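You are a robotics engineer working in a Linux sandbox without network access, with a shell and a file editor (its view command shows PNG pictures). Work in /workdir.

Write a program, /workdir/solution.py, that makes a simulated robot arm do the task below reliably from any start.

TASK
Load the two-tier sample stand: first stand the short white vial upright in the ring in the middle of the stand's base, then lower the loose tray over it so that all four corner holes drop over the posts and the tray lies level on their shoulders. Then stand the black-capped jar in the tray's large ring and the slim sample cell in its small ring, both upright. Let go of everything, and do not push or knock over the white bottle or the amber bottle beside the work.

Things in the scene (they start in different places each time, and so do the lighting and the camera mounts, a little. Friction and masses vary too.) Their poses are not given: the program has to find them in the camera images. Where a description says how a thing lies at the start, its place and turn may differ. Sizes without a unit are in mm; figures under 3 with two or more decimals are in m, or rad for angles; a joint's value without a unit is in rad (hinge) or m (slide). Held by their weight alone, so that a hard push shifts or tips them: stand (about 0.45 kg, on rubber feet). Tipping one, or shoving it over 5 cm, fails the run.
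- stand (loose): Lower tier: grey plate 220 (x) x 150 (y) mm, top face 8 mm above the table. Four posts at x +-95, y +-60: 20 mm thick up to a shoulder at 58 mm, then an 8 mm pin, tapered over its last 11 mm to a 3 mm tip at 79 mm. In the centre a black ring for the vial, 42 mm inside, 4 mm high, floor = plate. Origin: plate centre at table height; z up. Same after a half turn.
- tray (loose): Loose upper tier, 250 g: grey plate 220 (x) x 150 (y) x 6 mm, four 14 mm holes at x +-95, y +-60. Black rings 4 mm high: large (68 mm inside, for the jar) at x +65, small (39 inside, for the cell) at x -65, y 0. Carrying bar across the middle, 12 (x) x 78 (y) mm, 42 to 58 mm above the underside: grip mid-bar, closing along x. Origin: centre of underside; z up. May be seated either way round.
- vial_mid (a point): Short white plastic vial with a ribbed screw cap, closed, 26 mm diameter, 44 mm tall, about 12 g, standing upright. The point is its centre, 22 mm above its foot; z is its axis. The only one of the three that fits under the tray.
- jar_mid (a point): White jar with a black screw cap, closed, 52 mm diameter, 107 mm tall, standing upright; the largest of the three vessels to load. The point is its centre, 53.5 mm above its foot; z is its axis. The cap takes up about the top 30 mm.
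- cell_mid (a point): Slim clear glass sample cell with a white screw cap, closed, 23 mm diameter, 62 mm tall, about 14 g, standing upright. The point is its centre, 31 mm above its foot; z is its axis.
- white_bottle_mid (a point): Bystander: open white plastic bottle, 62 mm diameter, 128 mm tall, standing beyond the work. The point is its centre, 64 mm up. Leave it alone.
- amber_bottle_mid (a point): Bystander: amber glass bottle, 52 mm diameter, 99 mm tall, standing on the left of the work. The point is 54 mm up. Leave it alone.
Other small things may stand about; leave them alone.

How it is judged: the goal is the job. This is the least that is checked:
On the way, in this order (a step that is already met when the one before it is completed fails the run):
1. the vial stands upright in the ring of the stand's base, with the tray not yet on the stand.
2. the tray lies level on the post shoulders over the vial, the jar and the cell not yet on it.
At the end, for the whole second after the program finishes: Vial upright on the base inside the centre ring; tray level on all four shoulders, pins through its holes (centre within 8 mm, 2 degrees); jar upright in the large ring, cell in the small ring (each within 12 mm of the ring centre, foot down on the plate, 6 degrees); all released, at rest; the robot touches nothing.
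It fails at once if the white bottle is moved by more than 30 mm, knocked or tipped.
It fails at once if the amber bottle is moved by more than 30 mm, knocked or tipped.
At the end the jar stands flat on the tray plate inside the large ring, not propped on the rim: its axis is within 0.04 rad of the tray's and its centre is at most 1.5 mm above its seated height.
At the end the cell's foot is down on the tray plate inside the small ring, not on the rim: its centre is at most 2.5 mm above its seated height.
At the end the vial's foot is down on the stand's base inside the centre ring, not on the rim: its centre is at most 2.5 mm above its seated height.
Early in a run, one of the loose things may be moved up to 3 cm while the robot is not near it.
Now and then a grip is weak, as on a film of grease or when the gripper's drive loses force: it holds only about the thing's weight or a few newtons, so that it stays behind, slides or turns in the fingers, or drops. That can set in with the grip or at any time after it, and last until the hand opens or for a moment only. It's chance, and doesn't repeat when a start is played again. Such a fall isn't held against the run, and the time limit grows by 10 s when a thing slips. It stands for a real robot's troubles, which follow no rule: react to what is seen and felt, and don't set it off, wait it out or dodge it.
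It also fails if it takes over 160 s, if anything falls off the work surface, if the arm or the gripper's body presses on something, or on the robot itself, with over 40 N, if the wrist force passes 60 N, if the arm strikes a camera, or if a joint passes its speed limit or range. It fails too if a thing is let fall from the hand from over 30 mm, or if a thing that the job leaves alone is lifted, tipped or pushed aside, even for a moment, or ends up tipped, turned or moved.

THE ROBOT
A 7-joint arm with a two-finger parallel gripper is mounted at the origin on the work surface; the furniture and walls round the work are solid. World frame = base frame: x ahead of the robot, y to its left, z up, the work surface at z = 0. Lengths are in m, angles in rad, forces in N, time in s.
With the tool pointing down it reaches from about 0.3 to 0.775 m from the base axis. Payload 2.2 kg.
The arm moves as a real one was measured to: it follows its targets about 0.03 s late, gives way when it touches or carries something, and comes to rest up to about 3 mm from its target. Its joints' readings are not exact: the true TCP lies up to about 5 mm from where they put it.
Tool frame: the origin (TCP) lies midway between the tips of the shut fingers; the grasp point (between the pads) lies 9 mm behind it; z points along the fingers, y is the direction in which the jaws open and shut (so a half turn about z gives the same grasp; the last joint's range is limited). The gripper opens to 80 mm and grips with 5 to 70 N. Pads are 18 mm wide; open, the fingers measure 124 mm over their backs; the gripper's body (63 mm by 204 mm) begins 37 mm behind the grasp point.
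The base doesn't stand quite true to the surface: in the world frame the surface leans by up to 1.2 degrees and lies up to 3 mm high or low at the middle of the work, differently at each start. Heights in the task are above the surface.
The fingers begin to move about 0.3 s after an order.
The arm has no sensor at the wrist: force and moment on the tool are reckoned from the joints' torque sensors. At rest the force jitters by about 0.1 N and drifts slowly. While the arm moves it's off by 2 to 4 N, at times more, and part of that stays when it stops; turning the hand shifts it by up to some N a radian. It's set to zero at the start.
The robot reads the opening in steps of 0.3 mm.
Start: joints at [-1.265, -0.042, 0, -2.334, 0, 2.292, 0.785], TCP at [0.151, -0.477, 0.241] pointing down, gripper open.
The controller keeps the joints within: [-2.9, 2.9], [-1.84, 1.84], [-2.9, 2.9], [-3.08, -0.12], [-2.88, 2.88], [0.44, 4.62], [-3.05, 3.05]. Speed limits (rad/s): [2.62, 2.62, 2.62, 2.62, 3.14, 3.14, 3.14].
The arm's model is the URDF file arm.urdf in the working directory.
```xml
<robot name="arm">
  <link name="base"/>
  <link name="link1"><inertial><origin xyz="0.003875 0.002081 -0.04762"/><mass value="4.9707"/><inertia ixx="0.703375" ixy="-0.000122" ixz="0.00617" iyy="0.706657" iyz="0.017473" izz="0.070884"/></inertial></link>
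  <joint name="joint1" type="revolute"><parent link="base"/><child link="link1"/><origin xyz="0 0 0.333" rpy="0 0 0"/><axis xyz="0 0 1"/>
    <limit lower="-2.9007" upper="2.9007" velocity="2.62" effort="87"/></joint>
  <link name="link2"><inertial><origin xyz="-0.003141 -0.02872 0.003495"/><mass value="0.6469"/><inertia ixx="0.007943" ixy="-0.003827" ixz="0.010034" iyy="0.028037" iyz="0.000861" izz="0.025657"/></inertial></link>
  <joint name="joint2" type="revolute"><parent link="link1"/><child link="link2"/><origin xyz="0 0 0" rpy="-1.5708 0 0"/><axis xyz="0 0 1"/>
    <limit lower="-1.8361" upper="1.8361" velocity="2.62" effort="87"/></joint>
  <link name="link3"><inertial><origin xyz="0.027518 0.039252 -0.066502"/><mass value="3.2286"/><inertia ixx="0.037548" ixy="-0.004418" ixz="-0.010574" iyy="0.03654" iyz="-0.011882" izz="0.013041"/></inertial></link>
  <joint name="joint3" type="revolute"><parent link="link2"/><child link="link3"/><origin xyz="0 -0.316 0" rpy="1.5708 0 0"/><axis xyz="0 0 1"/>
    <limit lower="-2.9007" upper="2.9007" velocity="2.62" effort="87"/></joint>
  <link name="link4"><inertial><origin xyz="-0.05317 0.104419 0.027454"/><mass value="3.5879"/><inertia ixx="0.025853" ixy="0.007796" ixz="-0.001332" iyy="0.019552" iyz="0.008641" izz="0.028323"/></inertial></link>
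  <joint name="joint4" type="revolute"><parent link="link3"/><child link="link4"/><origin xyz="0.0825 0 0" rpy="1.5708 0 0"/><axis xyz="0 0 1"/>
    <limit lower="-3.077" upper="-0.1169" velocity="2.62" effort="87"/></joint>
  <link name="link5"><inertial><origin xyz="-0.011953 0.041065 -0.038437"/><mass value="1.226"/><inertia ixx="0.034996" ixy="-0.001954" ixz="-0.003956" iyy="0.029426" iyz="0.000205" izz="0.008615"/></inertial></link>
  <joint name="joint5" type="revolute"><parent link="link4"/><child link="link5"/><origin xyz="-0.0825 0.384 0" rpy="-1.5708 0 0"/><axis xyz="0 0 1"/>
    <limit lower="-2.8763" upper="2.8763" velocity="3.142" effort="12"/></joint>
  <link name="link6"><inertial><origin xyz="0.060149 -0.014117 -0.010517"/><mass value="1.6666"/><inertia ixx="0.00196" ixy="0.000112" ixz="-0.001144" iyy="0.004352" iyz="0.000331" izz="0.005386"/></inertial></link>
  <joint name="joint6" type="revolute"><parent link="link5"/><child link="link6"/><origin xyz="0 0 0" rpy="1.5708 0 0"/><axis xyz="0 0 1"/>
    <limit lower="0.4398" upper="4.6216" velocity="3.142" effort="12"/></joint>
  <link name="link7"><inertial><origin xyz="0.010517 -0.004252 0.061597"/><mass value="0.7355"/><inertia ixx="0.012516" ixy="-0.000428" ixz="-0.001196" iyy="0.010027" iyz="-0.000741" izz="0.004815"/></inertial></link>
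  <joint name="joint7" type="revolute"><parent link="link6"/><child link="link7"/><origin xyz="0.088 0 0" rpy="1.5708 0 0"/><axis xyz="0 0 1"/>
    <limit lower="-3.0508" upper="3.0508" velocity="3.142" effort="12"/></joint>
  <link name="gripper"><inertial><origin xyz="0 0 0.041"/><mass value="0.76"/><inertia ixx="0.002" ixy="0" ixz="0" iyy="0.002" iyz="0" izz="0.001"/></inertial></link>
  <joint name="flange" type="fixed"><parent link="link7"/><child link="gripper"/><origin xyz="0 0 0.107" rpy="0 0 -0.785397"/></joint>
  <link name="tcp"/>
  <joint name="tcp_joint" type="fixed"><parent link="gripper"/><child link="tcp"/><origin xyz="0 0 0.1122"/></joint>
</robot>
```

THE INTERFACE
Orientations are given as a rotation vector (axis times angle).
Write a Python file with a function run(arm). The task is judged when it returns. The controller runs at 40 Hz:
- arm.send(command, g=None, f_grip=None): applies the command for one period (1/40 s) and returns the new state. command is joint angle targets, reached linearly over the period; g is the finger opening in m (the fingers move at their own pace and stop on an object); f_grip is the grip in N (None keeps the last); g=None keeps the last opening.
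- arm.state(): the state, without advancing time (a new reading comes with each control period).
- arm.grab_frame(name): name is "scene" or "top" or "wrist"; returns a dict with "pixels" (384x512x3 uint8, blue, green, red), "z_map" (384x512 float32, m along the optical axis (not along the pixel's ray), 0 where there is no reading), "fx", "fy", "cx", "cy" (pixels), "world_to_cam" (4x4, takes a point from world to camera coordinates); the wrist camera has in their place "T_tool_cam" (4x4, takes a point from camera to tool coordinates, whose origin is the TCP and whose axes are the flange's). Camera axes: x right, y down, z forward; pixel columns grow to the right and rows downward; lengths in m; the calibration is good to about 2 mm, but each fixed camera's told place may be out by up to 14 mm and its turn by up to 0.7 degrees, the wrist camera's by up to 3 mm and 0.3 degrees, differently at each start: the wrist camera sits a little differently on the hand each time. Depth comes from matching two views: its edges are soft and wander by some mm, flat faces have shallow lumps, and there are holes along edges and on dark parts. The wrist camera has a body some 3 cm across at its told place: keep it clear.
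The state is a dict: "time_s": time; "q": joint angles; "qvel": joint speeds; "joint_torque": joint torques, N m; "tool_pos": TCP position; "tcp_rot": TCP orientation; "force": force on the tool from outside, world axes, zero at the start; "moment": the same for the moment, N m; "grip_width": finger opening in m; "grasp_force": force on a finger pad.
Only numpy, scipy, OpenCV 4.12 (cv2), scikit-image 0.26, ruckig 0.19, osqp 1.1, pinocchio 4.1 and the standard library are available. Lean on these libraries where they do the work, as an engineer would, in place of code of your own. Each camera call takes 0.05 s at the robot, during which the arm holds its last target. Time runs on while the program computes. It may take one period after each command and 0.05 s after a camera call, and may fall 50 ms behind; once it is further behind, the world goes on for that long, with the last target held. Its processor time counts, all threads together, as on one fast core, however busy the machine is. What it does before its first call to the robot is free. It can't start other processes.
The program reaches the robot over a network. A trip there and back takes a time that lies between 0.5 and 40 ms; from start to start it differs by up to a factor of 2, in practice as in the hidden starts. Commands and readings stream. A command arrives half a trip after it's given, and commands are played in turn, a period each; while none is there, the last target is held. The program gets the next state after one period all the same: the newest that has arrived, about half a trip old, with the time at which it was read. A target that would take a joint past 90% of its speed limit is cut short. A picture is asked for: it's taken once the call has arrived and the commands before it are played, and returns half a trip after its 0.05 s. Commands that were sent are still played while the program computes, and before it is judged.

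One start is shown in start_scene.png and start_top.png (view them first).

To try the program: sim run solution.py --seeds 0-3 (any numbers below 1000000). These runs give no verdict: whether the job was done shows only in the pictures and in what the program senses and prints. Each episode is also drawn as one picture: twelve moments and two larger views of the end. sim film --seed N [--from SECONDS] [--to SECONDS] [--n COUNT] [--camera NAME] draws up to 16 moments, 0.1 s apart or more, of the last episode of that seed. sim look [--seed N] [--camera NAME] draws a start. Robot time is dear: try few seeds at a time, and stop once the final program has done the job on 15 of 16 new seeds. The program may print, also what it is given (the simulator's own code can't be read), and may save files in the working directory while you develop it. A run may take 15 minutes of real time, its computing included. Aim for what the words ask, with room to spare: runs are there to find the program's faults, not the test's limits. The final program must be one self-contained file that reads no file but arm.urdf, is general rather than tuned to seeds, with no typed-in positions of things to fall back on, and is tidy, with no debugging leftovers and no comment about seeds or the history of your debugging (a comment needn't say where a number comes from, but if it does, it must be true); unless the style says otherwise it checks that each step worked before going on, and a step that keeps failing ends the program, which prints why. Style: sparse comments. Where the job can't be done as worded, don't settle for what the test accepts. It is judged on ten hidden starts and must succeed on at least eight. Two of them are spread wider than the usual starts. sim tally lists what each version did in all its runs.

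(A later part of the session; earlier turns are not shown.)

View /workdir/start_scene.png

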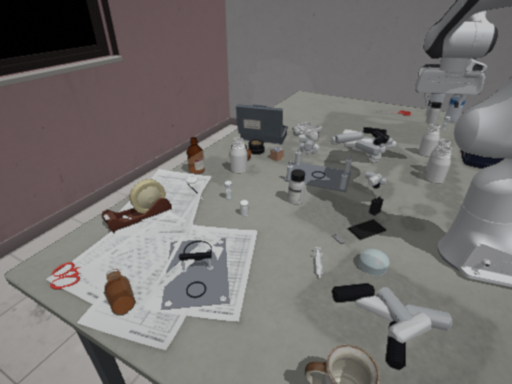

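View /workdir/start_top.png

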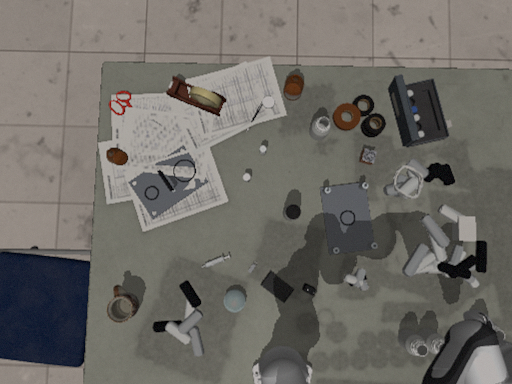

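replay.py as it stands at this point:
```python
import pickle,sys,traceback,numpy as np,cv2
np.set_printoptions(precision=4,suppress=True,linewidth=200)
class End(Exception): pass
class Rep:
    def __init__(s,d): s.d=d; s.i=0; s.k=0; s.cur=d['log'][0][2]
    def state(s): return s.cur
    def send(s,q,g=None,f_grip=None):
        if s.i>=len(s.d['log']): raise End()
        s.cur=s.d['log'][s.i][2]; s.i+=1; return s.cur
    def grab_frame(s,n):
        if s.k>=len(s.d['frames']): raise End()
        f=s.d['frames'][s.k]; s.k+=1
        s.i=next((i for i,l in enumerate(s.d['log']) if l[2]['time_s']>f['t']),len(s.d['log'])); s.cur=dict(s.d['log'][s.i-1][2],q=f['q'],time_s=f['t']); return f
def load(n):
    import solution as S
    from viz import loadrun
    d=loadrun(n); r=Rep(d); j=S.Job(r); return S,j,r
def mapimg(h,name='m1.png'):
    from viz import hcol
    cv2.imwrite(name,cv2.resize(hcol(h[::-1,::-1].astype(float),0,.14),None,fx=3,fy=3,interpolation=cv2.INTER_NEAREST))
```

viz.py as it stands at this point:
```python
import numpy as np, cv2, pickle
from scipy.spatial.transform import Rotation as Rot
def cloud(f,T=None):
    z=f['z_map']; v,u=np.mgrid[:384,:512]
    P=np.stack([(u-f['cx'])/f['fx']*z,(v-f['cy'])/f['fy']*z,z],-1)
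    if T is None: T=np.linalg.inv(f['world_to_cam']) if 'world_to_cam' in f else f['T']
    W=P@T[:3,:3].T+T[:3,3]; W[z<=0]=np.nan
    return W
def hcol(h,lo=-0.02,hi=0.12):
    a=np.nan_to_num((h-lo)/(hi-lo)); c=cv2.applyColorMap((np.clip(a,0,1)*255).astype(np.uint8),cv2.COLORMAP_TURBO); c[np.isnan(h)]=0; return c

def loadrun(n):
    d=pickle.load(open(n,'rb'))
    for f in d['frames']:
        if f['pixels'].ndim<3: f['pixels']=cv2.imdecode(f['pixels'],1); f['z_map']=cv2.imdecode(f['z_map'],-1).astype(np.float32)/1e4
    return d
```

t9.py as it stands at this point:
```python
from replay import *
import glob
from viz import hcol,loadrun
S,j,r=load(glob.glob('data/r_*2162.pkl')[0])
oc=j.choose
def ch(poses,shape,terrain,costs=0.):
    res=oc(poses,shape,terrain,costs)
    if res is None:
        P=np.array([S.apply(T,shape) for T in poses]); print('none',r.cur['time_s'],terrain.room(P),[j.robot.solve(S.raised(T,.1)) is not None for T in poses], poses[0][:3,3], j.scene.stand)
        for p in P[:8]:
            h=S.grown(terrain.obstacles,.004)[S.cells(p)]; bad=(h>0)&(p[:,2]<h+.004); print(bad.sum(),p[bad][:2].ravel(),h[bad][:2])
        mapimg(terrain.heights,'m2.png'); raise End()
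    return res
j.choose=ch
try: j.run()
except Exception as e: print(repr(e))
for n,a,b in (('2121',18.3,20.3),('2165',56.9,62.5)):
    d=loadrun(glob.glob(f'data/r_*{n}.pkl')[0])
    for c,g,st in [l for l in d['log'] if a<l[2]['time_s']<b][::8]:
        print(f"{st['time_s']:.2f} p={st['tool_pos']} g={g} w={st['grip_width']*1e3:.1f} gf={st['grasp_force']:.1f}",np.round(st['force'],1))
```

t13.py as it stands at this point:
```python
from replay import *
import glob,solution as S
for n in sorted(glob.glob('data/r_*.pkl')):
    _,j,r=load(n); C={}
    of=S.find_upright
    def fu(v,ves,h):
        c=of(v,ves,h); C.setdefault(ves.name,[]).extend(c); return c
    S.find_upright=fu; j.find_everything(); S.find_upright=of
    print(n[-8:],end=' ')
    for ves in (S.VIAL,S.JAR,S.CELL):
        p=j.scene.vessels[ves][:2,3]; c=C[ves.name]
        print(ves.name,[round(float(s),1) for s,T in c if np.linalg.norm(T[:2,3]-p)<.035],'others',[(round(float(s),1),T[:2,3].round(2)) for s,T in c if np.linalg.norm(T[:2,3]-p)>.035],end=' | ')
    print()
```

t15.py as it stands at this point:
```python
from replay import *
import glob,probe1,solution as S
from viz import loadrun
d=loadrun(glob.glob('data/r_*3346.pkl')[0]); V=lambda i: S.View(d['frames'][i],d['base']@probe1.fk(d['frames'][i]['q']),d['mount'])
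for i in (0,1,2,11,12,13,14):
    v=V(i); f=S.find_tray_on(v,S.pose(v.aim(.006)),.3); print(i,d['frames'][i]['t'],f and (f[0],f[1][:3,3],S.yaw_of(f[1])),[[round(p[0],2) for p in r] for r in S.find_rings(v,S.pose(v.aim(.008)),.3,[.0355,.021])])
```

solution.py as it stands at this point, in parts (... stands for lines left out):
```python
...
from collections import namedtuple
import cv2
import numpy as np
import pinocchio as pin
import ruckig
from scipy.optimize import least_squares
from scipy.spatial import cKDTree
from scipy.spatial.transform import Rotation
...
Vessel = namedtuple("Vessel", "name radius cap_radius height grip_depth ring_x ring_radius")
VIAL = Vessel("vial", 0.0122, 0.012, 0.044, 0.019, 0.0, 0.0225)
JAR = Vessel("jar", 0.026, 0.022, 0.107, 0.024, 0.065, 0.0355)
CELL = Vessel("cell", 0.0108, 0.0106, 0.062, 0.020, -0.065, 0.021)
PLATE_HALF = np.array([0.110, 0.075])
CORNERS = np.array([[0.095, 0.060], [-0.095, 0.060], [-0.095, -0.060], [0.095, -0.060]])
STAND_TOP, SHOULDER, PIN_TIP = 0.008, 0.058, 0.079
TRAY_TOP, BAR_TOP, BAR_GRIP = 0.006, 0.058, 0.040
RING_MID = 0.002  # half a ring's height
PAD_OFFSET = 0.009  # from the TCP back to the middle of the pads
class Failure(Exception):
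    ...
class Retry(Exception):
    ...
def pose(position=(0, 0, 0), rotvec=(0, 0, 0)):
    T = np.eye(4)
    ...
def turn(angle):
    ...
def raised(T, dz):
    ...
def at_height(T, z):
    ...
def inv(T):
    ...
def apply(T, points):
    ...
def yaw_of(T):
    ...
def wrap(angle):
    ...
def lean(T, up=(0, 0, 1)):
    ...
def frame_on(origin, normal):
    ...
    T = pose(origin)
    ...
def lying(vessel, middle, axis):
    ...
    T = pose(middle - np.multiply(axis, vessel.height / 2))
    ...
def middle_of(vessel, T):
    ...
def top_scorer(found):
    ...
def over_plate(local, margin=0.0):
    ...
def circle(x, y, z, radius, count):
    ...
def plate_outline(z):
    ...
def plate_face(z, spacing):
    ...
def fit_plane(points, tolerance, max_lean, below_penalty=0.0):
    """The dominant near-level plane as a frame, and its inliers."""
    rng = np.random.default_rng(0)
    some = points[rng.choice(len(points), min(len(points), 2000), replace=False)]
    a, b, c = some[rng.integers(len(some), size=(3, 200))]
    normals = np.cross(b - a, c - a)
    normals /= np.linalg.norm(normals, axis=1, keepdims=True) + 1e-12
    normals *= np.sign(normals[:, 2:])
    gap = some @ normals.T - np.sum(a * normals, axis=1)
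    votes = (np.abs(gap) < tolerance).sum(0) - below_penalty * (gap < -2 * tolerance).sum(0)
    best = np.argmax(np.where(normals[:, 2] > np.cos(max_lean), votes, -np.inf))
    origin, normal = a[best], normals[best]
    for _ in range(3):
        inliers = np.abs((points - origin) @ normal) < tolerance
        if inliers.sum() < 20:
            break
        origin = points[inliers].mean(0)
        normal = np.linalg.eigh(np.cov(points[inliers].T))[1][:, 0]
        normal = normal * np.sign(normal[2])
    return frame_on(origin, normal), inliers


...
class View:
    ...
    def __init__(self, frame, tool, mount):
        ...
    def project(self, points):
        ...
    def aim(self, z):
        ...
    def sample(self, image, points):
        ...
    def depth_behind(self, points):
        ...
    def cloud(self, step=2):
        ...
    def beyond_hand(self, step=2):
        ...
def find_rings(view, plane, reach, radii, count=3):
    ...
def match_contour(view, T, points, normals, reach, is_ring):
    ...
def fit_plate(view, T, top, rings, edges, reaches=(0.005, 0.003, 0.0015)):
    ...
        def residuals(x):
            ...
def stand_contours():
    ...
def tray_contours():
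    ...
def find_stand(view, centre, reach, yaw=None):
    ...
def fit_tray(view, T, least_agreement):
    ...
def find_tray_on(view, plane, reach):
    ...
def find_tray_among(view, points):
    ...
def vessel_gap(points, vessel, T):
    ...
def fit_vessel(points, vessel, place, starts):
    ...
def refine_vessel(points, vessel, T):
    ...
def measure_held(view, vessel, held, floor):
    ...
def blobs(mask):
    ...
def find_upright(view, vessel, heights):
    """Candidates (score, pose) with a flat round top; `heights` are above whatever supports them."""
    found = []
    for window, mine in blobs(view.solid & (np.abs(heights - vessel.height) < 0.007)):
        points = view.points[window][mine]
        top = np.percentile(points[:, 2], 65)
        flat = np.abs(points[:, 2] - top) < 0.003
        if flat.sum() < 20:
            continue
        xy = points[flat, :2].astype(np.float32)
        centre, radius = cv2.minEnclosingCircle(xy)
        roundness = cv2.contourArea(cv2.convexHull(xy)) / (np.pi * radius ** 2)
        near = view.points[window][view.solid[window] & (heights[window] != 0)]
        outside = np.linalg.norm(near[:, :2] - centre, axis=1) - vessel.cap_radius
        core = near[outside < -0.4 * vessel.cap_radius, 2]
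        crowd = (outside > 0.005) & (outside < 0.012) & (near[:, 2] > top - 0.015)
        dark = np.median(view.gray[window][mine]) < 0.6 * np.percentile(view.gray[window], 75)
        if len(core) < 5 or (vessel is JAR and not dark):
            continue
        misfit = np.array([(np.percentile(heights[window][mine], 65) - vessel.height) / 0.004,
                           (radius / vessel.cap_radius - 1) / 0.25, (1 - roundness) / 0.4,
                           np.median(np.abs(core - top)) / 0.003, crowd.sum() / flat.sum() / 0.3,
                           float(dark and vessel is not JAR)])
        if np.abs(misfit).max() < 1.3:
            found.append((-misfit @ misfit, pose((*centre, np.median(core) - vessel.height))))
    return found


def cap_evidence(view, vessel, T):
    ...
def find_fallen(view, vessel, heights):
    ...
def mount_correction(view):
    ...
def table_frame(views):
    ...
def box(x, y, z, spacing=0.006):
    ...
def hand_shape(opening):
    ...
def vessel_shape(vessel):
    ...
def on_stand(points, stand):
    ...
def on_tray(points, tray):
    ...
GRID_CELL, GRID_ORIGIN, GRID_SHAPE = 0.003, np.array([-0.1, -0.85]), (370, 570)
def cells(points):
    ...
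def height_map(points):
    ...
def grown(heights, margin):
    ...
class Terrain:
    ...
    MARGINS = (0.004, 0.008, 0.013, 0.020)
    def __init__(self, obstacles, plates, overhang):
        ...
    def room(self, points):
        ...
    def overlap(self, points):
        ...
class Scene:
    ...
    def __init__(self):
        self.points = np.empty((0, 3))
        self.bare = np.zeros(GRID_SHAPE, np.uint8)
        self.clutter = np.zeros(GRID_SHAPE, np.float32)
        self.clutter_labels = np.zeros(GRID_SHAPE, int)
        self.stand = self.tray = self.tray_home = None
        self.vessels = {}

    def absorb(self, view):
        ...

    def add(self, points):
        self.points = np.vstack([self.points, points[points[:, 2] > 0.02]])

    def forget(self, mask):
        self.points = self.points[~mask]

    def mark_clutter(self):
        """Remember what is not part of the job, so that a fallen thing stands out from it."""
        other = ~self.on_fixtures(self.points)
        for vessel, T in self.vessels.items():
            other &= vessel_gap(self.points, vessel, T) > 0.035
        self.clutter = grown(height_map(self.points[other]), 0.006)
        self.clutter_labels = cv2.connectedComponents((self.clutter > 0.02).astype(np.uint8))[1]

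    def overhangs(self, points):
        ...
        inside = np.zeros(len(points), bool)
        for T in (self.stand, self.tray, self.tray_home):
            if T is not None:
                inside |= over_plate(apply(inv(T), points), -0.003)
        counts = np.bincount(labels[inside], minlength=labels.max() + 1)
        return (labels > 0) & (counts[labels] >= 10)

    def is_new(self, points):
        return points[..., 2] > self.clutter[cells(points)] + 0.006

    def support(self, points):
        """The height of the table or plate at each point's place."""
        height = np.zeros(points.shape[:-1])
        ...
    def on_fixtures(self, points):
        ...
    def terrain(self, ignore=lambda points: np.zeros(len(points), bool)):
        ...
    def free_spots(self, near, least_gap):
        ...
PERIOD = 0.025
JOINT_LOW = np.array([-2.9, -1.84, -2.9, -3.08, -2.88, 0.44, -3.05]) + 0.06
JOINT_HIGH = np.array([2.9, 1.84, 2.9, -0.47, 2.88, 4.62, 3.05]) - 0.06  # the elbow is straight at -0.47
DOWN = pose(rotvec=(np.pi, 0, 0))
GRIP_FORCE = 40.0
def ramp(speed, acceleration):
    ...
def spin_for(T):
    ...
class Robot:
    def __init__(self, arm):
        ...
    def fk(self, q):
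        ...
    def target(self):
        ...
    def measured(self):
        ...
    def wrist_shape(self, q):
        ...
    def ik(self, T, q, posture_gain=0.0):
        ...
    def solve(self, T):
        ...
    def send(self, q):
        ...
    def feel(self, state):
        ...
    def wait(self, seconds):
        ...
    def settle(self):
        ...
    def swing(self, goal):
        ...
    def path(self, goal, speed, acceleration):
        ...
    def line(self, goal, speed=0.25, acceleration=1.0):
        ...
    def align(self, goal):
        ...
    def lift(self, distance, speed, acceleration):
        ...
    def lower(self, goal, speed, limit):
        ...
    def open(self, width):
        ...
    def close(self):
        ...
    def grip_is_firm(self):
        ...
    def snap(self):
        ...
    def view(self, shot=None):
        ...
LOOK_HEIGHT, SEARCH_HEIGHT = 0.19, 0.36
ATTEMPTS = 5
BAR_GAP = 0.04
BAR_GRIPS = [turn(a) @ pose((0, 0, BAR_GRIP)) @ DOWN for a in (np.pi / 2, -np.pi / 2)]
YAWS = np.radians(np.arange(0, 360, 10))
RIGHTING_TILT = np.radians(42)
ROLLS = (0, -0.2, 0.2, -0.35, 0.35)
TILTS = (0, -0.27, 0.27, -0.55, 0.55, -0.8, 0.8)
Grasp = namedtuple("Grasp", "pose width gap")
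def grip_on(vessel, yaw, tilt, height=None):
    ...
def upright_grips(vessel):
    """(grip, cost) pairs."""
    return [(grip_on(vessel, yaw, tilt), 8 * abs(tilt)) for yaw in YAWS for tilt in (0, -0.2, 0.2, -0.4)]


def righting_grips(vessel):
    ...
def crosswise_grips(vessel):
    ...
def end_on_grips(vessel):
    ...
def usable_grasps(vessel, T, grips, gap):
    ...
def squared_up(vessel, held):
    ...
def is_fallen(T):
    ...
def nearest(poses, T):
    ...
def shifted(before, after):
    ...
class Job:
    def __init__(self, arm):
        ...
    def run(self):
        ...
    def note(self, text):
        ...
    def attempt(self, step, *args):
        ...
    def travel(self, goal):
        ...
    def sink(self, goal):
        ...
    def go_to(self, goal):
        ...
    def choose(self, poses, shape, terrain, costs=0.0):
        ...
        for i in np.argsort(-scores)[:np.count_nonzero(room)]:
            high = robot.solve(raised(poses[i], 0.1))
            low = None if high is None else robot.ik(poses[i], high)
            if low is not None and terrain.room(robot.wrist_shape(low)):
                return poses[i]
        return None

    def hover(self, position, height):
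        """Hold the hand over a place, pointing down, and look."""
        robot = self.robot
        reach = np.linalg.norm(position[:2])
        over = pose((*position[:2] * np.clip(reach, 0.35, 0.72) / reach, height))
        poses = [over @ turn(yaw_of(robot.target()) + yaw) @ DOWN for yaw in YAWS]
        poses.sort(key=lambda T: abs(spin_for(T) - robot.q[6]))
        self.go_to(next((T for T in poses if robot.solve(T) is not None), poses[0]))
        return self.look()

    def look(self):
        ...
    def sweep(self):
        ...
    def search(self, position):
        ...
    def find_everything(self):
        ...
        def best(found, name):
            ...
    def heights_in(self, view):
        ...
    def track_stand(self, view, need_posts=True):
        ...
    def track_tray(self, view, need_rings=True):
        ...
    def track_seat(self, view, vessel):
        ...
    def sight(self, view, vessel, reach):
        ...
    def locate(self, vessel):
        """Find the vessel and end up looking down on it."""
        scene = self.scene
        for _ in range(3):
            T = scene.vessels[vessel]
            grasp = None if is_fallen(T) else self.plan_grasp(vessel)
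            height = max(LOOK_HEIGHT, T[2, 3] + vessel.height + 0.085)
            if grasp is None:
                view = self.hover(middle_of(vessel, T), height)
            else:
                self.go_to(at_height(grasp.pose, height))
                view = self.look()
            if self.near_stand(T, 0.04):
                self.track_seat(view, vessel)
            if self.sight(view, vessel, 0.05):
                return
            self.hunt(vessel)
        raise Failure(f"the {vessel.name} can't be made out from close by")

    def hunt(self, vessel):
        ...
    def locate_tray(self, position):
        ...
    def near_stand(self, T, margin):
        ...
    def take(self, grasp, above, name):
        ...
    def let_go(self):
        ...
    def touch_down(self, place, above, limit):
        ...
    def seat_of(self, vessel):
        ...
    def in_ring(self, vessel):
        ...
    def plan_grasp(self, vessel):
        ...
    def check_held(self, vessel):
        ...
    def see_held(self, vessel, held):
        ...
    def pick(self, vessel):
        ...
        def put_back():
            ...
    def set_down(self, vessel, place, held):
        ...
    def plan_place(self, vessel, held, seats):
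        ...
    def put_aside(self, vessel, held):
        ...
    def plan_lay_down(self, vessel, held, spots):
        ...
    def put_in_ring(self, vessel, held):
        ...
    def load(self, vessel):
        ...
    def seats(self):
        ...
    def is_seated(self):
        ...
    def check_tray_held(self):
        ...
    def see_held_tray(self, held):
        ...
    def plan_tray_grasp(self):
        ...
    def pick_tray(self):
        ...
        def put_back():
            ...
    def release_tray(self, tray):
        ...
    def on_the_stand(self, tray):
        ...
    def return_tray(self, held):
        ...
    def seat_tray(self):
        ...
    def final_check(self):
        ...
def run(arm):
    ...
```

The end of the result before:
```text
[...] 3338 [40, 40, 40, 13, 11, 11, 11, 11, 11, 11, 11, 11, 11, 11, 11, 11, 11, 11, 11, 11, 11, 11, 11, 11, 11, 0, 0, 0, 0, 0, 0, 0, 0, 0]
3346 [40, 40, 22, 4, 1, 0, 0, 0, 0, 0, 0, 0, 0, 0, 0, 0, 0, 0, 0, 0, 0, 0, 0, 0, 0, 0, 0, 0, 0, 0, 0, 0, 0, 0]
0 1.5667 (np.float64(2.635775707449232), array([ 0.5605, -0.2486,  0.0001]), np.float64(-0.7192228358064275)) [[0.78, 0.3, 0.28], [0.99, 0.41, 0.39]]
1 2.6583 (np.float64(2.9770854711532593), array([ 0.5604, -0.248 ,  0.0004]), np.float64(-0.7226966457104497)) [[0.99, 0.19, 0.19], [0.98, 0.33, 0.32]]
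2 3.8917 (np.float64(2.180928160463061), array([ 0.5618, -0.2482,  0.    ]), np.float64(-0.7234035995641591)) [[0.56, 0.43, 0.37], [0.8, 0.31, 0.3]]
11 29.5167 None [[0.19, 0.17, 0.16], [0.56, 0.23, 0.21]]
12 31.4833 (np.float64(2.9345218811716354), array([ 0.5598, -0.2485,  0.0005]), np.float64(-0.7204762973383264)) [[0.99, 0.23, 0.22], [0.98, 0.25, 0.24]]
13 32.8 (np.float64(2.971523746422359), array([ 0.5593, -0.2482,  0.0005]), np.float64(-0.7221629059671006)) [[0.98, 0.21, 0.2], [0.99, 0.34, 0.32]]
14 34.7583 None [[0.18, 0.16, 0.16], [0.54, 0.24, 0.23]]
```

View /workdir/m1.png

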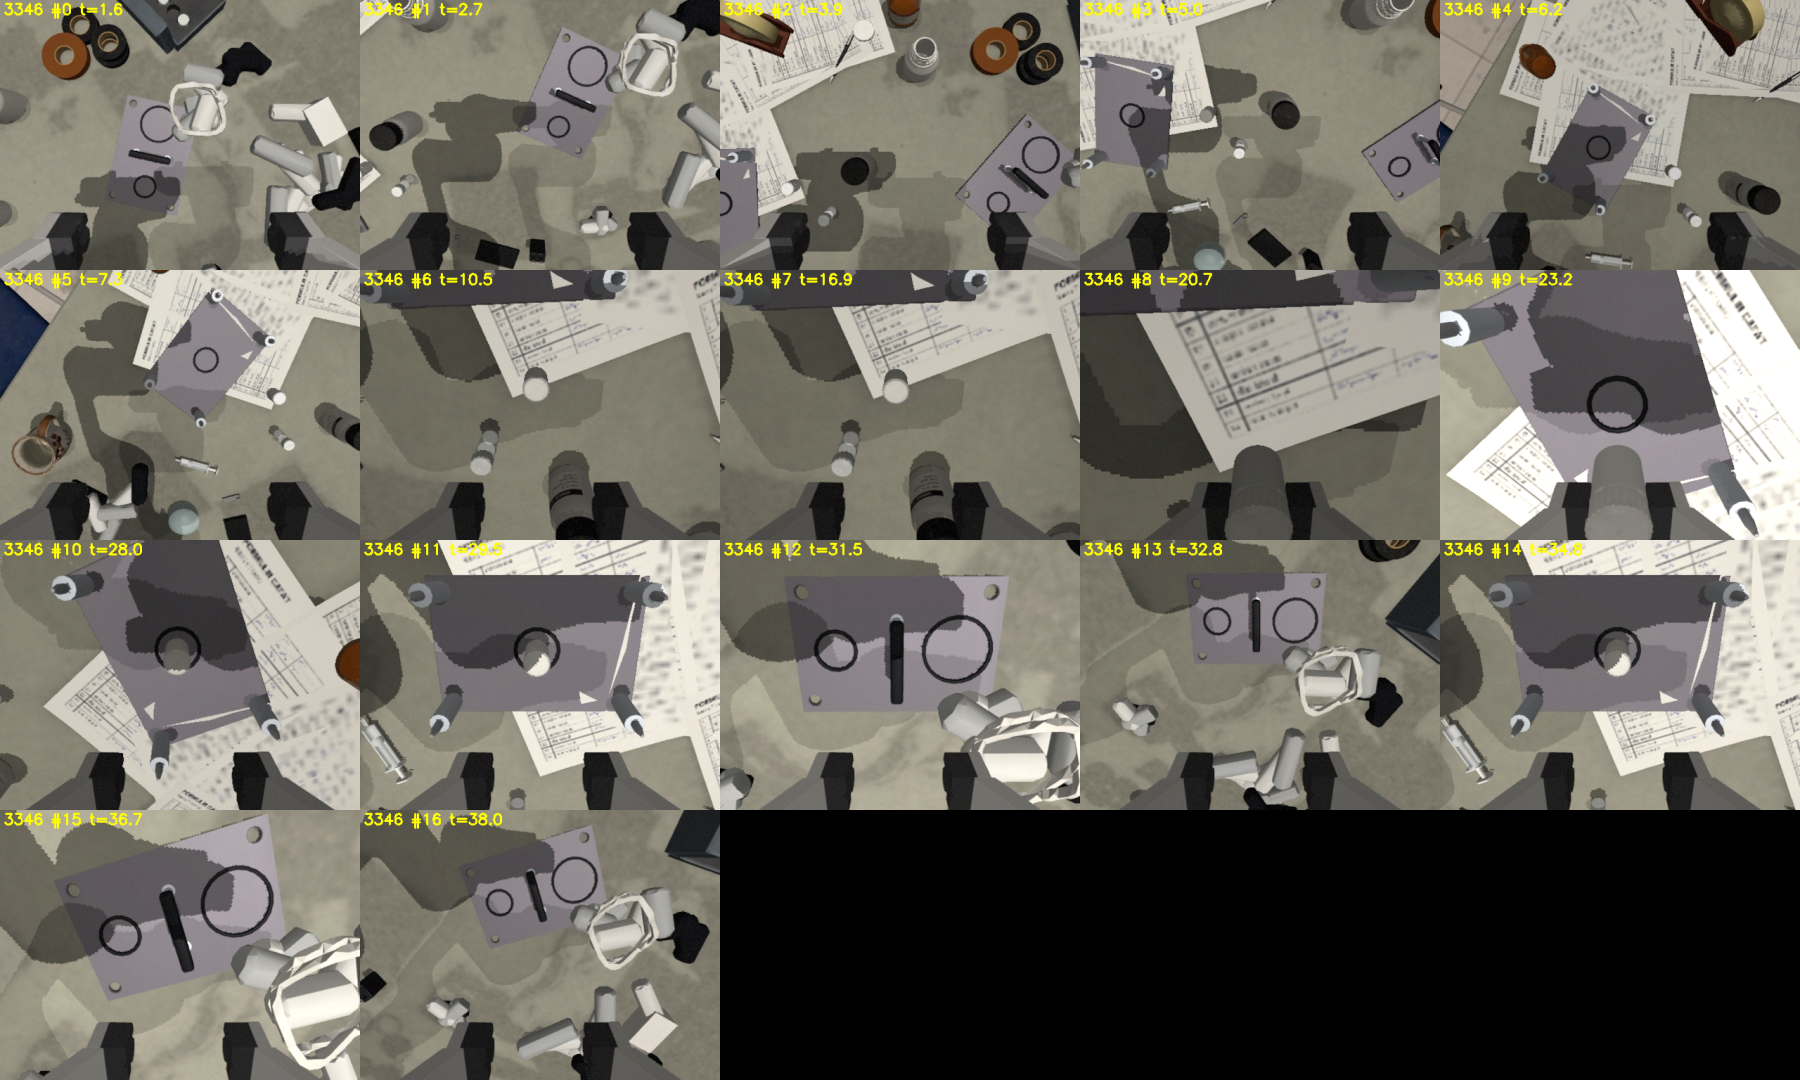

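```bash
cd /workdir; cat > t9.py <<'E'
from replay import *
import glob
from viz import hcol,loadrun
S,j,r=load(glob.glob('data/r_*3346.pkl')[0])
oc=j.choose
def ch(poses,shape,terrain,costs=0.):
    res=oc(poses,shape,terrain,costs)
    if res is None:
        P=np.array([S.apply(T,shape) for T in poses]); print('none',r.cur['time_s'],terrain.room(P),[j.robot.solve(S.raised(T,.1)) for T in poses], poses[0][:3,3])
        for p,T in zip(P[:8],poses):
            h=S.grown(terrain.obstacles,.004)[S.cells(p)]; bad=(h>0)&(p[:,2]<h+.004); print(bad.sum(),S.apply(S.inv(T),p[bad][:3]).ravel(),h[bad][:3])
        mapimg(terrain.obstacles,'m2.png'); raise End()
    return res
j.choose=ch
try: j.run()
except Exception as e: print(repr(e))
E
python3 t9.py
```

View /workdir/m2.png

```text
 15.8 s: the grip on the vial was weak, so it was put back
 28.0 s: the vial stands 1.3 mm from its ring's centre
none 31.4833 [0 0] [array([-0.4209,  0.4182,  0.0012, -1.9925,  0.0058,  2.4187, -0.4891]), array([-0.4209,  0.4182,  0.0012, -1.9925,  0.0058,  2.4187,  2.6525])] [ 0.5599 -0.2485  0.0405]
12 [-0.032   0.0903 -0.052  -0.032   0.0903 -0.046  -0.032   0.0962 -0.052 ] [0.1049 0.1049 0.1055]
12 [ 0.0262 -0.102  -0.052   0.0262 -0.102  -0.046   0.0262 -0.0962 -0.052 ] [0.1055 0.1055 0.1055]
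End()
```

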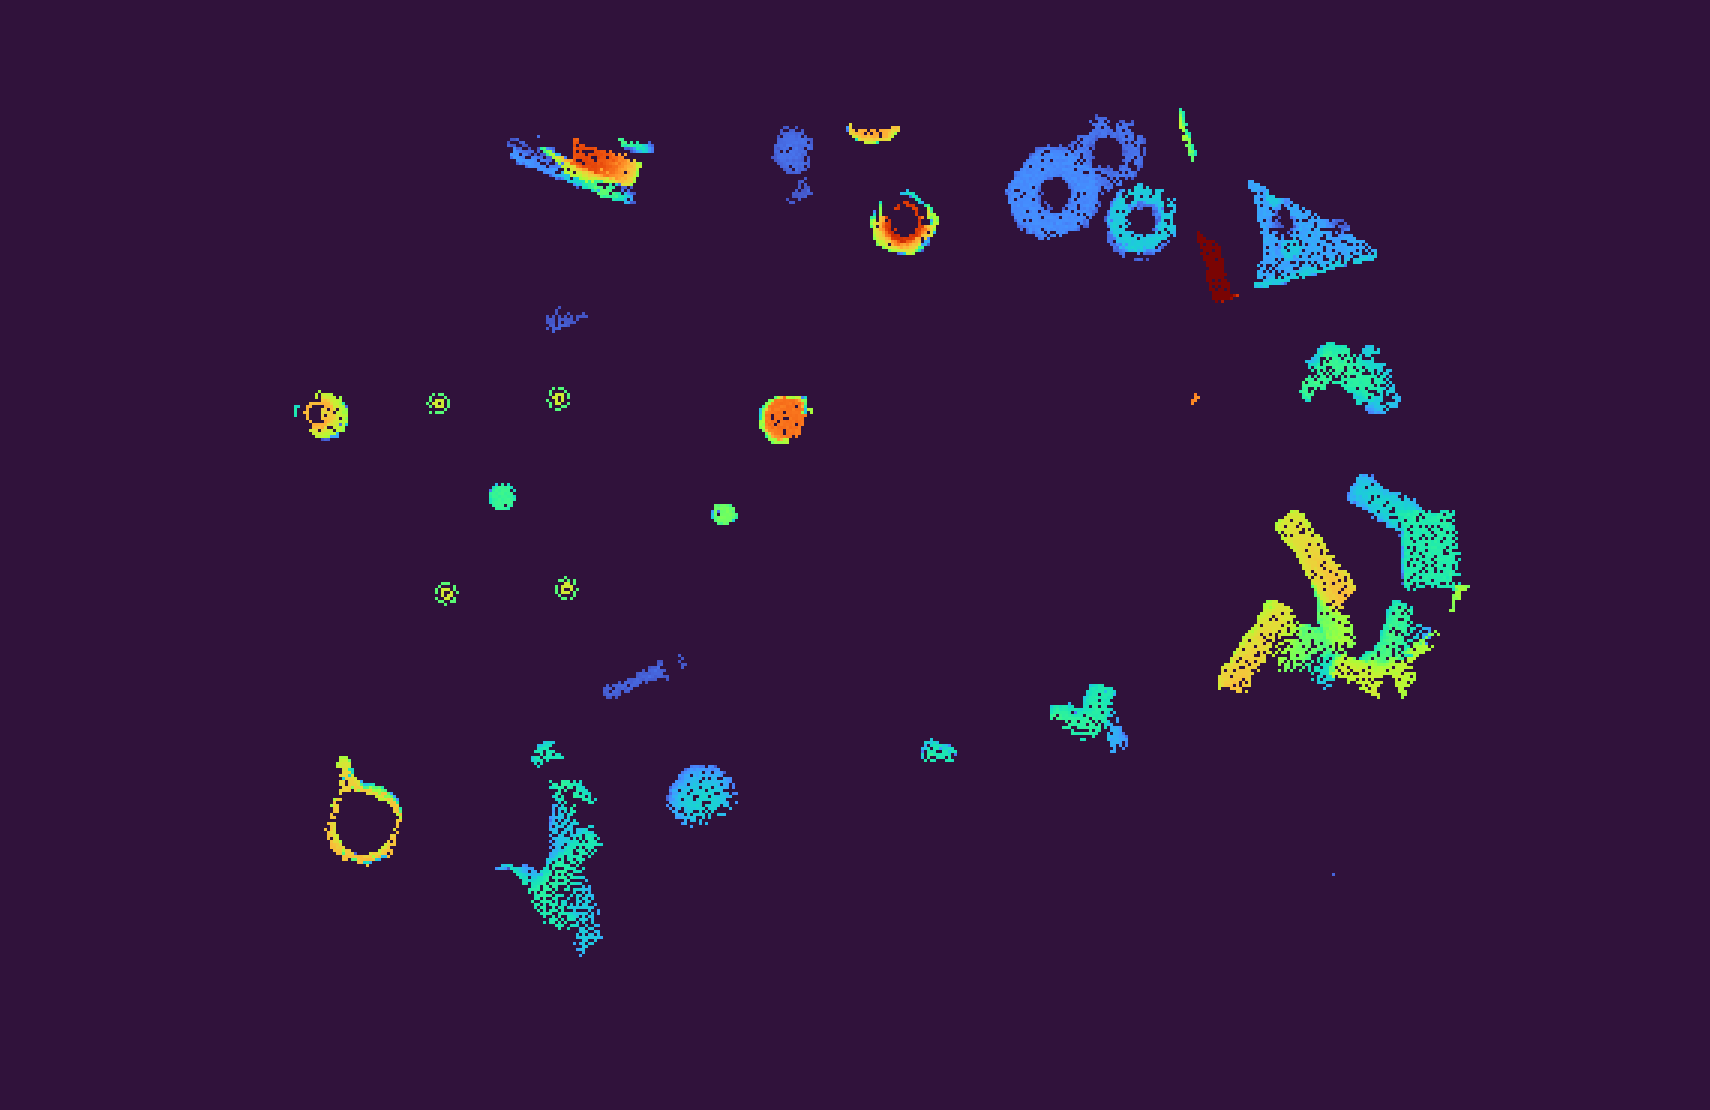

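```bash
cd /workdir; python3 - <<'E'
s=open('solution.py').read()
def rep(a,b,n=1):
    global s
    assert s.count(a)==n,(a,s.count(a)); s=s.replace(a,b)
def between(a,b,new):
    global s
    i=s.index(a); j=s.index(b,i); s=s[:i]+new+s[j:]
rep("        self.clutter_labels = np.zeros(GRID_SHAPE, int)\n","")
between("    def mark_clutter(","    def is_new(",'''    def on_vessels(self, points, margin):
        return np.any([vessel_gap(points, vessel, T) < margin for vessel, T in self.vessels.items()], axis=0)

    def mark_clutter(self):
        """Remember what is not part of the job, so that a fallen thing stands out from it."""
        other = ~self.on_fixtures(self.points) & ~self.on_vessels(self.points, 0.035)
        self.clutter = grown(height_map(self.points[other]), 0.006)

    def overhangs(self, points):
        """Which points belong to a piece of clutter that reaches in over a plate."""
        other = (points[:, 2] > 0.02) & ~self.on_vessels(points, 0.005)
        pieces = cv2.connectedComponents((grown(height_map(points[other]), 0.006) > 0).astype(np.uint8))[1]
        labels = pieces[cells(points)] * other
        inside = np.any([over_plate(apply(inv(T), points)) for T in (self.stand, self.tray, self.tray_home)
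                         if T is not None], axis=0)
        counts = np.bincount(labels[inside & ~self.is_new(points)], minlength=labels.max() + 1)
        return (labels > 0) & (counts[labels] >= 3)

''')
open('solution.py','w').write(s)
E
python3 t9.py; rm -f data/r_*.pkl; q(){ echo "$2" > queue/$1.json; }; sim run dev.py --seeds 147,115,130,112 | grep -v "^  printed\|^    {}"
```

```text
 15.8 s: the grip on the vial was weak, so it was put back
 28.0 s: the vial stands 1.3 mm from its ring's centre
Failure('the arm is held far from its target')
seed 147: ran (67.92 s, 3.51 s of it while the program computed)
  peaks (forces smoothed over 0.04 s; joint_speed as a share of its limit): {'wrist_N': 5.5, 'joint_speed': 0.68}
    /workdir/data/r_25590396_3552.pkl
     21.7 s: the vial stands 1.1 mm from its ring's centre
     40.5 s: the tray lies on the shoulders
     52.3 s: the jar stands 1.7 mm from its ring's centre
     65.0 s: the cell stands 0.3 mm from its ring's centre
     66.4 s: the stand is loaded
seed 115: ran (68.54 s, 3.49 s of it while the program computed)
  peaks (forces smoothed over 0.04 s; joint_speed as a share of its limit): {'wrist_N': 5.41, 'joint_speed': 0.68}
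    /workdir/data/r_25590695_3556.pkl
     20.5 s: the vial stands 0.3 mm from its ring's centre
     39.7 s: the tray lies on the shoulders
     52.6 s: the jar stands 2.3 mm from its ring's centre
     65.7 s: the cell stands 1.9 mm from its ring's centre
     67.0 s: the stand is loaded
seed 130: ran (76.83 s, 3.88 s of it while the program computed)
  peaks (forces smoothed over 0.04 s; joint_speed as a share of its limit): {'wrist_N': 8.15, 'joint_speed': 0.66}
    /workdir/data/r_25590819_3557.pkl
       WEAK vial t=13.97 since=0.72 gf=22.4 z=0.058
     17.6 s: the grip on the vial was weak, so it was put back
     29.3 s: the vial stands 0.5 mm from its ring's centre
     46.6 s: the tray lies on the shoulders
     59.6 s: the jar stands 1.1 mm from its ring's centre
     73.8 s: the cell stands 1.4 mm from its ring's centre
     75.3 s: the stand is loaded
seed 112: ran (67.28 s, 3.57 s of it while the program computed)
  peaks (forces smoothed over 0.04 s; joint_speed as a share of its limit): {'wrist_N': 5.69, 'joint_speed': 0.39}
    /workdir/data/r_25590677_3555.pkl
     21.8 s: the vial stands 0.9 mm from its ring's centre
     38.9 s: the tray lies on the shoulders
     52.0 s: the jar stands 0.6 mm from its ring's centre
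     64.3 s: the cell stands 2.0 mm from its ring's centre
     65.8 s: the stand is loaded
seed 112 drawn, picture: /workdir/pics/film_51_112.png
seed 115 drawn, picture: /workdir/pics/film_51_115.png
seed 130 drawn, picture: /workdir/pics/film_51_130.png
seed 147 drawn, picture: /workdir/pics/film_51_147.png
4 run
```

```bash
cd /workdir; cat > t16.py <<'E'
import numpy as np, solution as S
class A:
    def state(s): return dict(q=np.array([-1.265,-0.042,0,-2.334,0,2.292,0.785]))
r=S.Robot(A())
for z in (0.025,0.1,0.19,0.256,0.28,0.36):
    ok=[x for x in np.arange(.2,.85,.005) if all(r.solve(S.turn(b)@S.pose((x,0,z),(0,t,0))@S.turn(y)@S.DOWN) is not None for b in (0,.7) for y in (0,1.5) for t in (-.02,.02))]
    print(z,round(min(ok),3),round(max(ok),3),len(ok)-round((max(ok)-min(ok))/.005)-1)
r.q=r.solve(S.pose((.775,0,.25))@S.DOWN); Q=np.array(list(r.path(S.pose((.775,0,.03))@S.DOWN,.25,.8))); print(np.abs(np.diff(Q,axis=0)).max(0)*40)
E
python3 t16.py; python3 -m pyflakes solution.py 2>/dev/null; grep -n "#" solution.py | grep -v "# ---"
```

```text
0.025 0.295 0.795 0
0.1 0.31 0.8 0
0.19 0.3 0.795 0
0.256 0.26 0.785 0
0.28 0.24 0.78 0
0.36 0.2 0.755 0
[6.19481378e-07 4.13749929e-01 2.33659517e-06 3.44182729e-01
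 1.00013877e-06 4.84940223e-01 1.32013139e-06]
18:# The vial's and the cell's radii are those of their smooth sides, a little under their overall sizes.
28:RING_MID = 0.002  # half a ring's height
29:PAD_OFFSET = 0.009  # from the TCP back to the middle of the pads
173:        # Soft depth edges trail points along the line of sight.
381:    if abs(held[1, 2]) > 0.7:  # held end to end, it can only turn about its own axis
663:JOINT_HIGH = np.array([2.9, 1.84, 2.9, -0.47, 2.88, 4.62, 3.05]) - 0.06  # the elbow is straight at -0.47
941:        self.put_back = None  # undoes a pick for as long as the hand has only gone up
964:    # Moving about
1053:    # Finding things
1121:            # A foot on a ring's rim leans by the ring's height over the foot's width.
1166:    # Taking and letting go
1197:        # The force reading wanders, so an early stop counts only if the load will go no further.
1205:    # The vessels
1350:    # The tray
1446:        # The stand is measured with the hand turned as it will be over it, so the camera's error cancels.
```

```bash
cd /workdir; md5sum solution.py; sim run solution.py --seeds 5000-5007 | grep -v "^  printed"
```

```text
2363b5a1ce35f8768497853487f7bb7d  solution.py
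seed 5000: ran (69.49 s, 3.74 s of it while the program computed)
  peaks (forces smoothed over 0.04 s; joint_speed as a share of its limit): {'wrist_N': 6.71, 'joint_speed': 0.67}
     24.1 s: the vial stands 0.5 mm from its ring's centre
     40.7 s: the tray lies on the shoulders
     53.4 s: the jar stands 0.9 mm from its ring's centre
     66.6 s: the cell stands 0.9 mm from its ring's centre
     68.0 s: the stand is loaded
seed 5001: ran (70.47 s, 3.69 s of it while the program computed)
  peaks (forces smoothed over 0.04 s; joint_speed as a share of its limit): {'wrist_N': 4.69, 'joint_speed': 0.66}
     24.7 s: the vial stands 1.5 mm from its ring's centre
     41.5 s: the tray lies on the shoulders
     54.6 s: the jar stands 2.4 mm from its ring's centre
     67.6 s: the cell stands 2.0 mm from its ring's centre
     69.0 s: the stand is loaded
seed 5002: ran (66.26 s, 3.82 s of it while the program computed)
  peaks (forces smoothed over 0.04 s; joint_speed as a share of its limit): {'wrist_N': 4.88, 'joint_speed': 0.67}
     22.5 s: the vial stands 0.8 mm from its ring's centre
     39.4 s: the tray lies on the shoulders
     51.7 s: the jar stands 2.2 mm from its ring's centre
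     63.4 s: the cell stands 1.9 mm from its ring's centre
     64.8 s: the stand is loaded
seed 5003: ran (81.87 s, 3.71 s of it while the program computed)
  peaks (forces smoothed over 0.04 s; joint_speed as a share of its limit): {'wrist_N': 4.99, 'joint_speed': 0.66}
     17.1 s: the grip on the vial was weak, so it was put back
     32.8 s: the vial stands 0.5 mm from its ring's centre
     51.2 s: the tray lies on the shoulders
     65.7 s: the jar stands 1.0 mm from its ring's centre
     79.0 s: the cell stands 1.9 mm from its ring's centre
     80.4 s: the stand is loaded
seed 5004: ran (23.17 s, 2.26 s of it while the program computed)
  peaks (forces smoothed over 0.04 s; joint_speed as a share of its limit): {'wrist_N': 3.55, 'joint_speed': 0.41}
    Stopped: the vial is nowhere to be seen.
seed 5005: ran (71.5 s, 3.72 s of it while the program computed)
  peaks (forces smoothed over 0.04 s; joint_speed as a share of its limit): {'wrist_N': 5.43, 'joint_speed': 0.67}
     24.0 s: the vial stands 0.3 mm from its ring's centre
     42.3 s: the tray lies on the shoulders
     54.5 s: the jar stands 1.6 mm from its ring's centre
     68.6 s: the cell stands 0.9 mm from its ring's centre
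     70.0 s: the stand is loaded
seed 5006: ran (65.63 s, 3.56 s of it while the program computed)
  peaks (forces smoothed over 0.04 s; joint_speed as a share of its limit): {'wrist_N': 5.06, 'joint_speed': 0.66}
     21.2 s: the vial stands 0.9 mm from its ring's centre
     38.0 s: the tray lies on the shoulders
     50.6 s: the jar stands 2.1 mm from its ring's centre
     62.8 s: the cell stands 0.6 mm from its ring's centre
     64.2 s: the stand is loaded
seed 5007: ran (86.78 s, 3.67 s of it while the program computed)
  peaks (forces smoothed over 0.04 s; joint_speed as a share of its limit): {'wrist_N': 4.32, 'joint_speed': 0.68}
     16.4 s: the grip on the vial was weak, so it was put back
     28.8 s: the vial stands 2.4 mm from its ring's centre
     48.5 s: the tray lies on the shoulders
     58.0 s: the grip on the jar was weak, so it was put back
     69.8 s: the jar stands 1.1 mm from its ring's centre
     83.9 s: the cell stands 1.1 mm from its ring's centre
     85.3 s: the stand is loaded
seed 5000 drawn, picture: /workdir/pics/film_59_5000.png
seed 5001 drawn, picture: /workdir/pics/film_59_5001.png
seed 5002 drawn, picture: /workdir/pics/film_59_5002.png
seed 5003 drawn, picture: /workdir/pics/film_59_5003.png
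seed 5004 drawn, picture: /workdir/pics/film_59_5004.png
seed 5005 drawn, picture: /workdir/pics/film_59_5005.png
seed 5006 drawn, picture: /workdir/pics/film_59_5006.png
seed 5007 drawn, picture: /workdir/pics/film_59_5007.png
8 run
```

View /workdir/pics/film_59_5004.png

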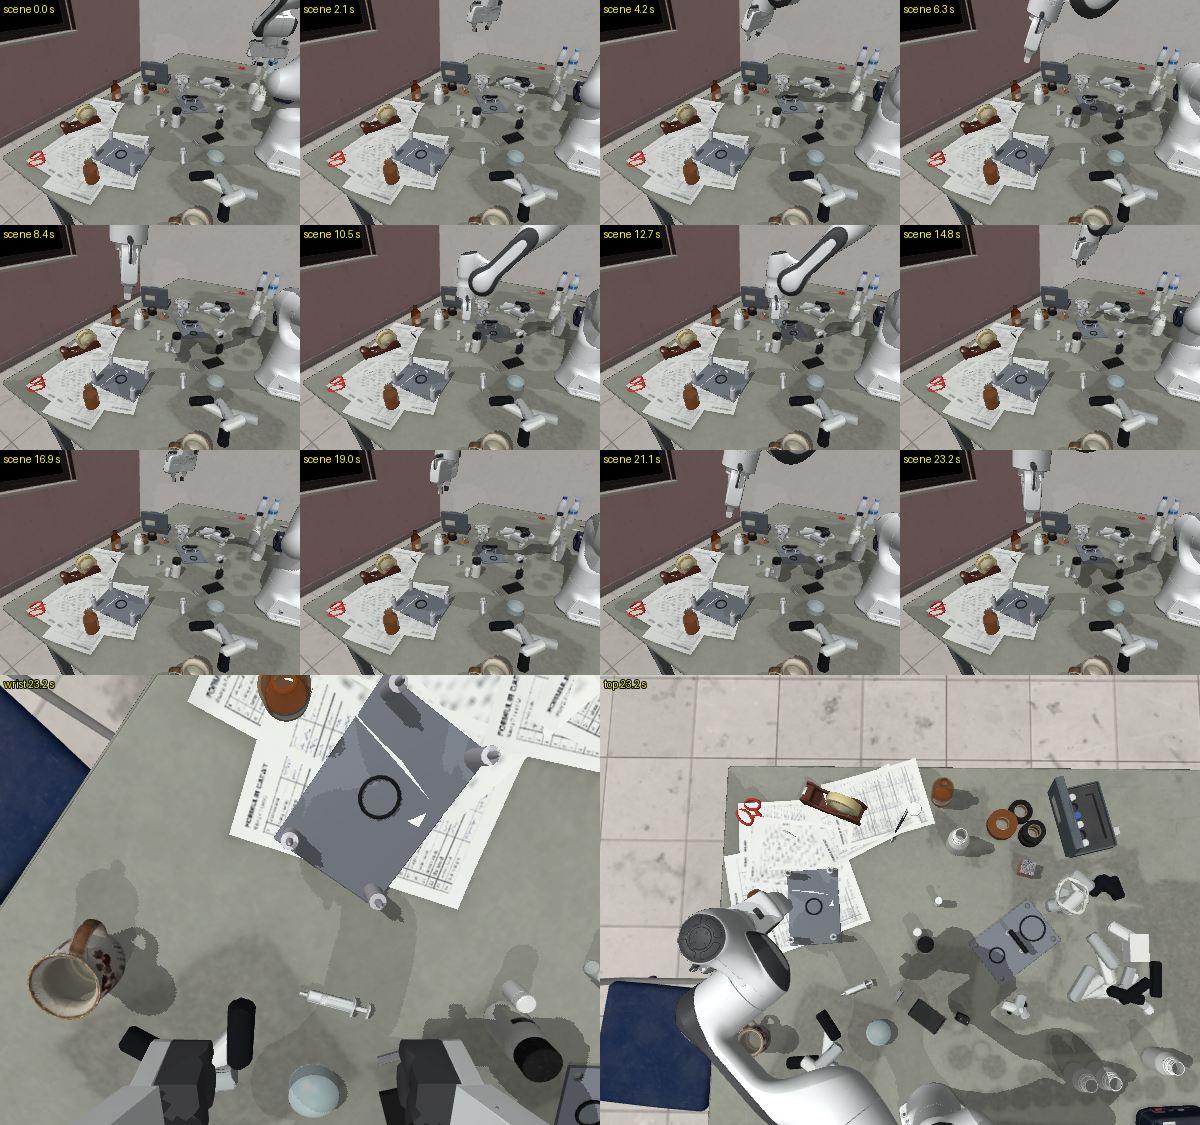

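```bash
cd /workdir; python3 - <<'E'
s=open('solution.py').read()
def rep(a,b,n=1):
    global s
    assert s.count(a)==n,(a,s.count(a)); s=s.replace(a,b)
rep('''    for window, mine in blobs(view.solid & (np.abs(heights - vessel.height) < 0.007)):
''','''    level = view.solid & (np.abs(heights - vessel.height) < 0.007)
    tallest = grown(height_map(view.points[view.solid & (heights > vessel.height)]), 0.006)
    level[level] = view.points[level][:, 2] > tallest[cells(view.points[level])] - 0.012  # tops, not walls
    for window, mine in blobs(level):
''')
rep('''        crowd = (outside > 0.005) & (outside < 0.012) & (near[:, 2] > top - 0.015)
''','''        dx, dy = (near[(outside > 0.005) & (outside < 0.012) & (near[:, 2] > top - 0.015), :2] - centre).T
        hemmed_in = np.mean(np.histogram(np.arctan2(dy, dx), 12, (-np.pi, np.pi))[0] > 2)
''')
rep("crowd.sum() / flat.sum() / 0.3,","hemmed_in / 0.45,")
rep("for yaw in YAWS for tilt in (0, -0.2, 0.2, -0.4)]","for yaw in YAWS for tilt in (0, -0.2, 0.2, -0.4, 0.4, -0.6, 0.6)]")
rep('''    return [(grip_on(vessel, yaw, tilt), 8 * abs(tilt)) for yaw''','''    return [(grip_on(vessel, yaw, tilt), 8 * abs(tilt))\n            for yaw''')
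rep('''    def hover(self, position, height):''','''    def hover(self, position, height, twist=0.0):''')
rep("poses.sort(key=lambda T: abs(spin_for(T) - robot.q[6]))","poses.sort(key=lambda T: abs(spin_for(T) - wrap(robot.q[6] + twist)))")
rep('''        for _ in range(3):
            T = scene.vessels[vessel]
            grasp = None if is_fallen(T) else self.plan_grasp(vessel)
''','''        for twist in (0, 0, 2.1, 2.1):
            T = scene.vessels[vessel]
            grasp = None if is_fallen(T) or twist else self.plan_grasp(vessel)
''')
rep("view = self.hover(middle_of(vessel, T), height)","view = self.hover(middle_of(vessel, T), height, twist)")
open('solution.py','w').write(s)
E
python3 t13.py;  sim run dev.py --seeds 5004 | grep -v "^  printed\|^    {}"
```

```text
3552.pkl vial [-0.3, -0.5, -0.5, -0.4] others [] | jar [-0.2, -0.7, -0.4, -0.4] others [] | cell [-0.5, -0.9, -0.4, -0.4, -0.6] others [] | 
3555.pkl vial [-0.9, -0.5, -0.5, -0.3] others [(-4.5, array([ 0.25, -0.08])), (-4.3, array([ 0.77, -0.29]))] | jar [-0.4, -0.2, -0.5] others [] | cell [-0.9, -0.6, -0.8, -0.3, -0.3] others [] | 
3556.pkl vial [-0.5, -0.4, -0.7, -1.3] others [(-4.6, array([ 0.79, -0.31]))] | jar [-0.3, -0.4, -0.3] others [] | cell [-0.8, -0.7] others [] | 
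3557.pkl vial [-0.5, -0.5, -0.8, -0.7, -0.6] others [(-4.9, array([ 0.61, -0.37])), (-4.4, array([ 0.25, -0.08]))] | jar [-0.6, -0.5, -0.7] others [] | cell [-0.4, -0.7, -0.7, -0.5, -0.7] others [] | 
seed 5004: ran (72.9 s, 4.14 s of it while the program computed)
  peaks (forces smoothed over 0.04 s; joint_speed as a share of its limit): {'wrist_N': 4.7, 'joint_speed': 0.67}
    /workdir/data/r_26266129_3842.pkl
     24.2 s: the vial stands 0.9 mm from its ring's centre
     41.4 s: the tray lies on the shoulders
     55.1 s: the jar stands 0.9 mm from its ring's centre
     68.5 s: the cell stands 0.7 mm from its ring's centre
     71.4 s: the cell stands 0.7 mm from its ring's centre
     71.4 s: the stand is loaded
seed 5004 drawn, picture: /workdir/pics/film_60_5004.png
1 run
```

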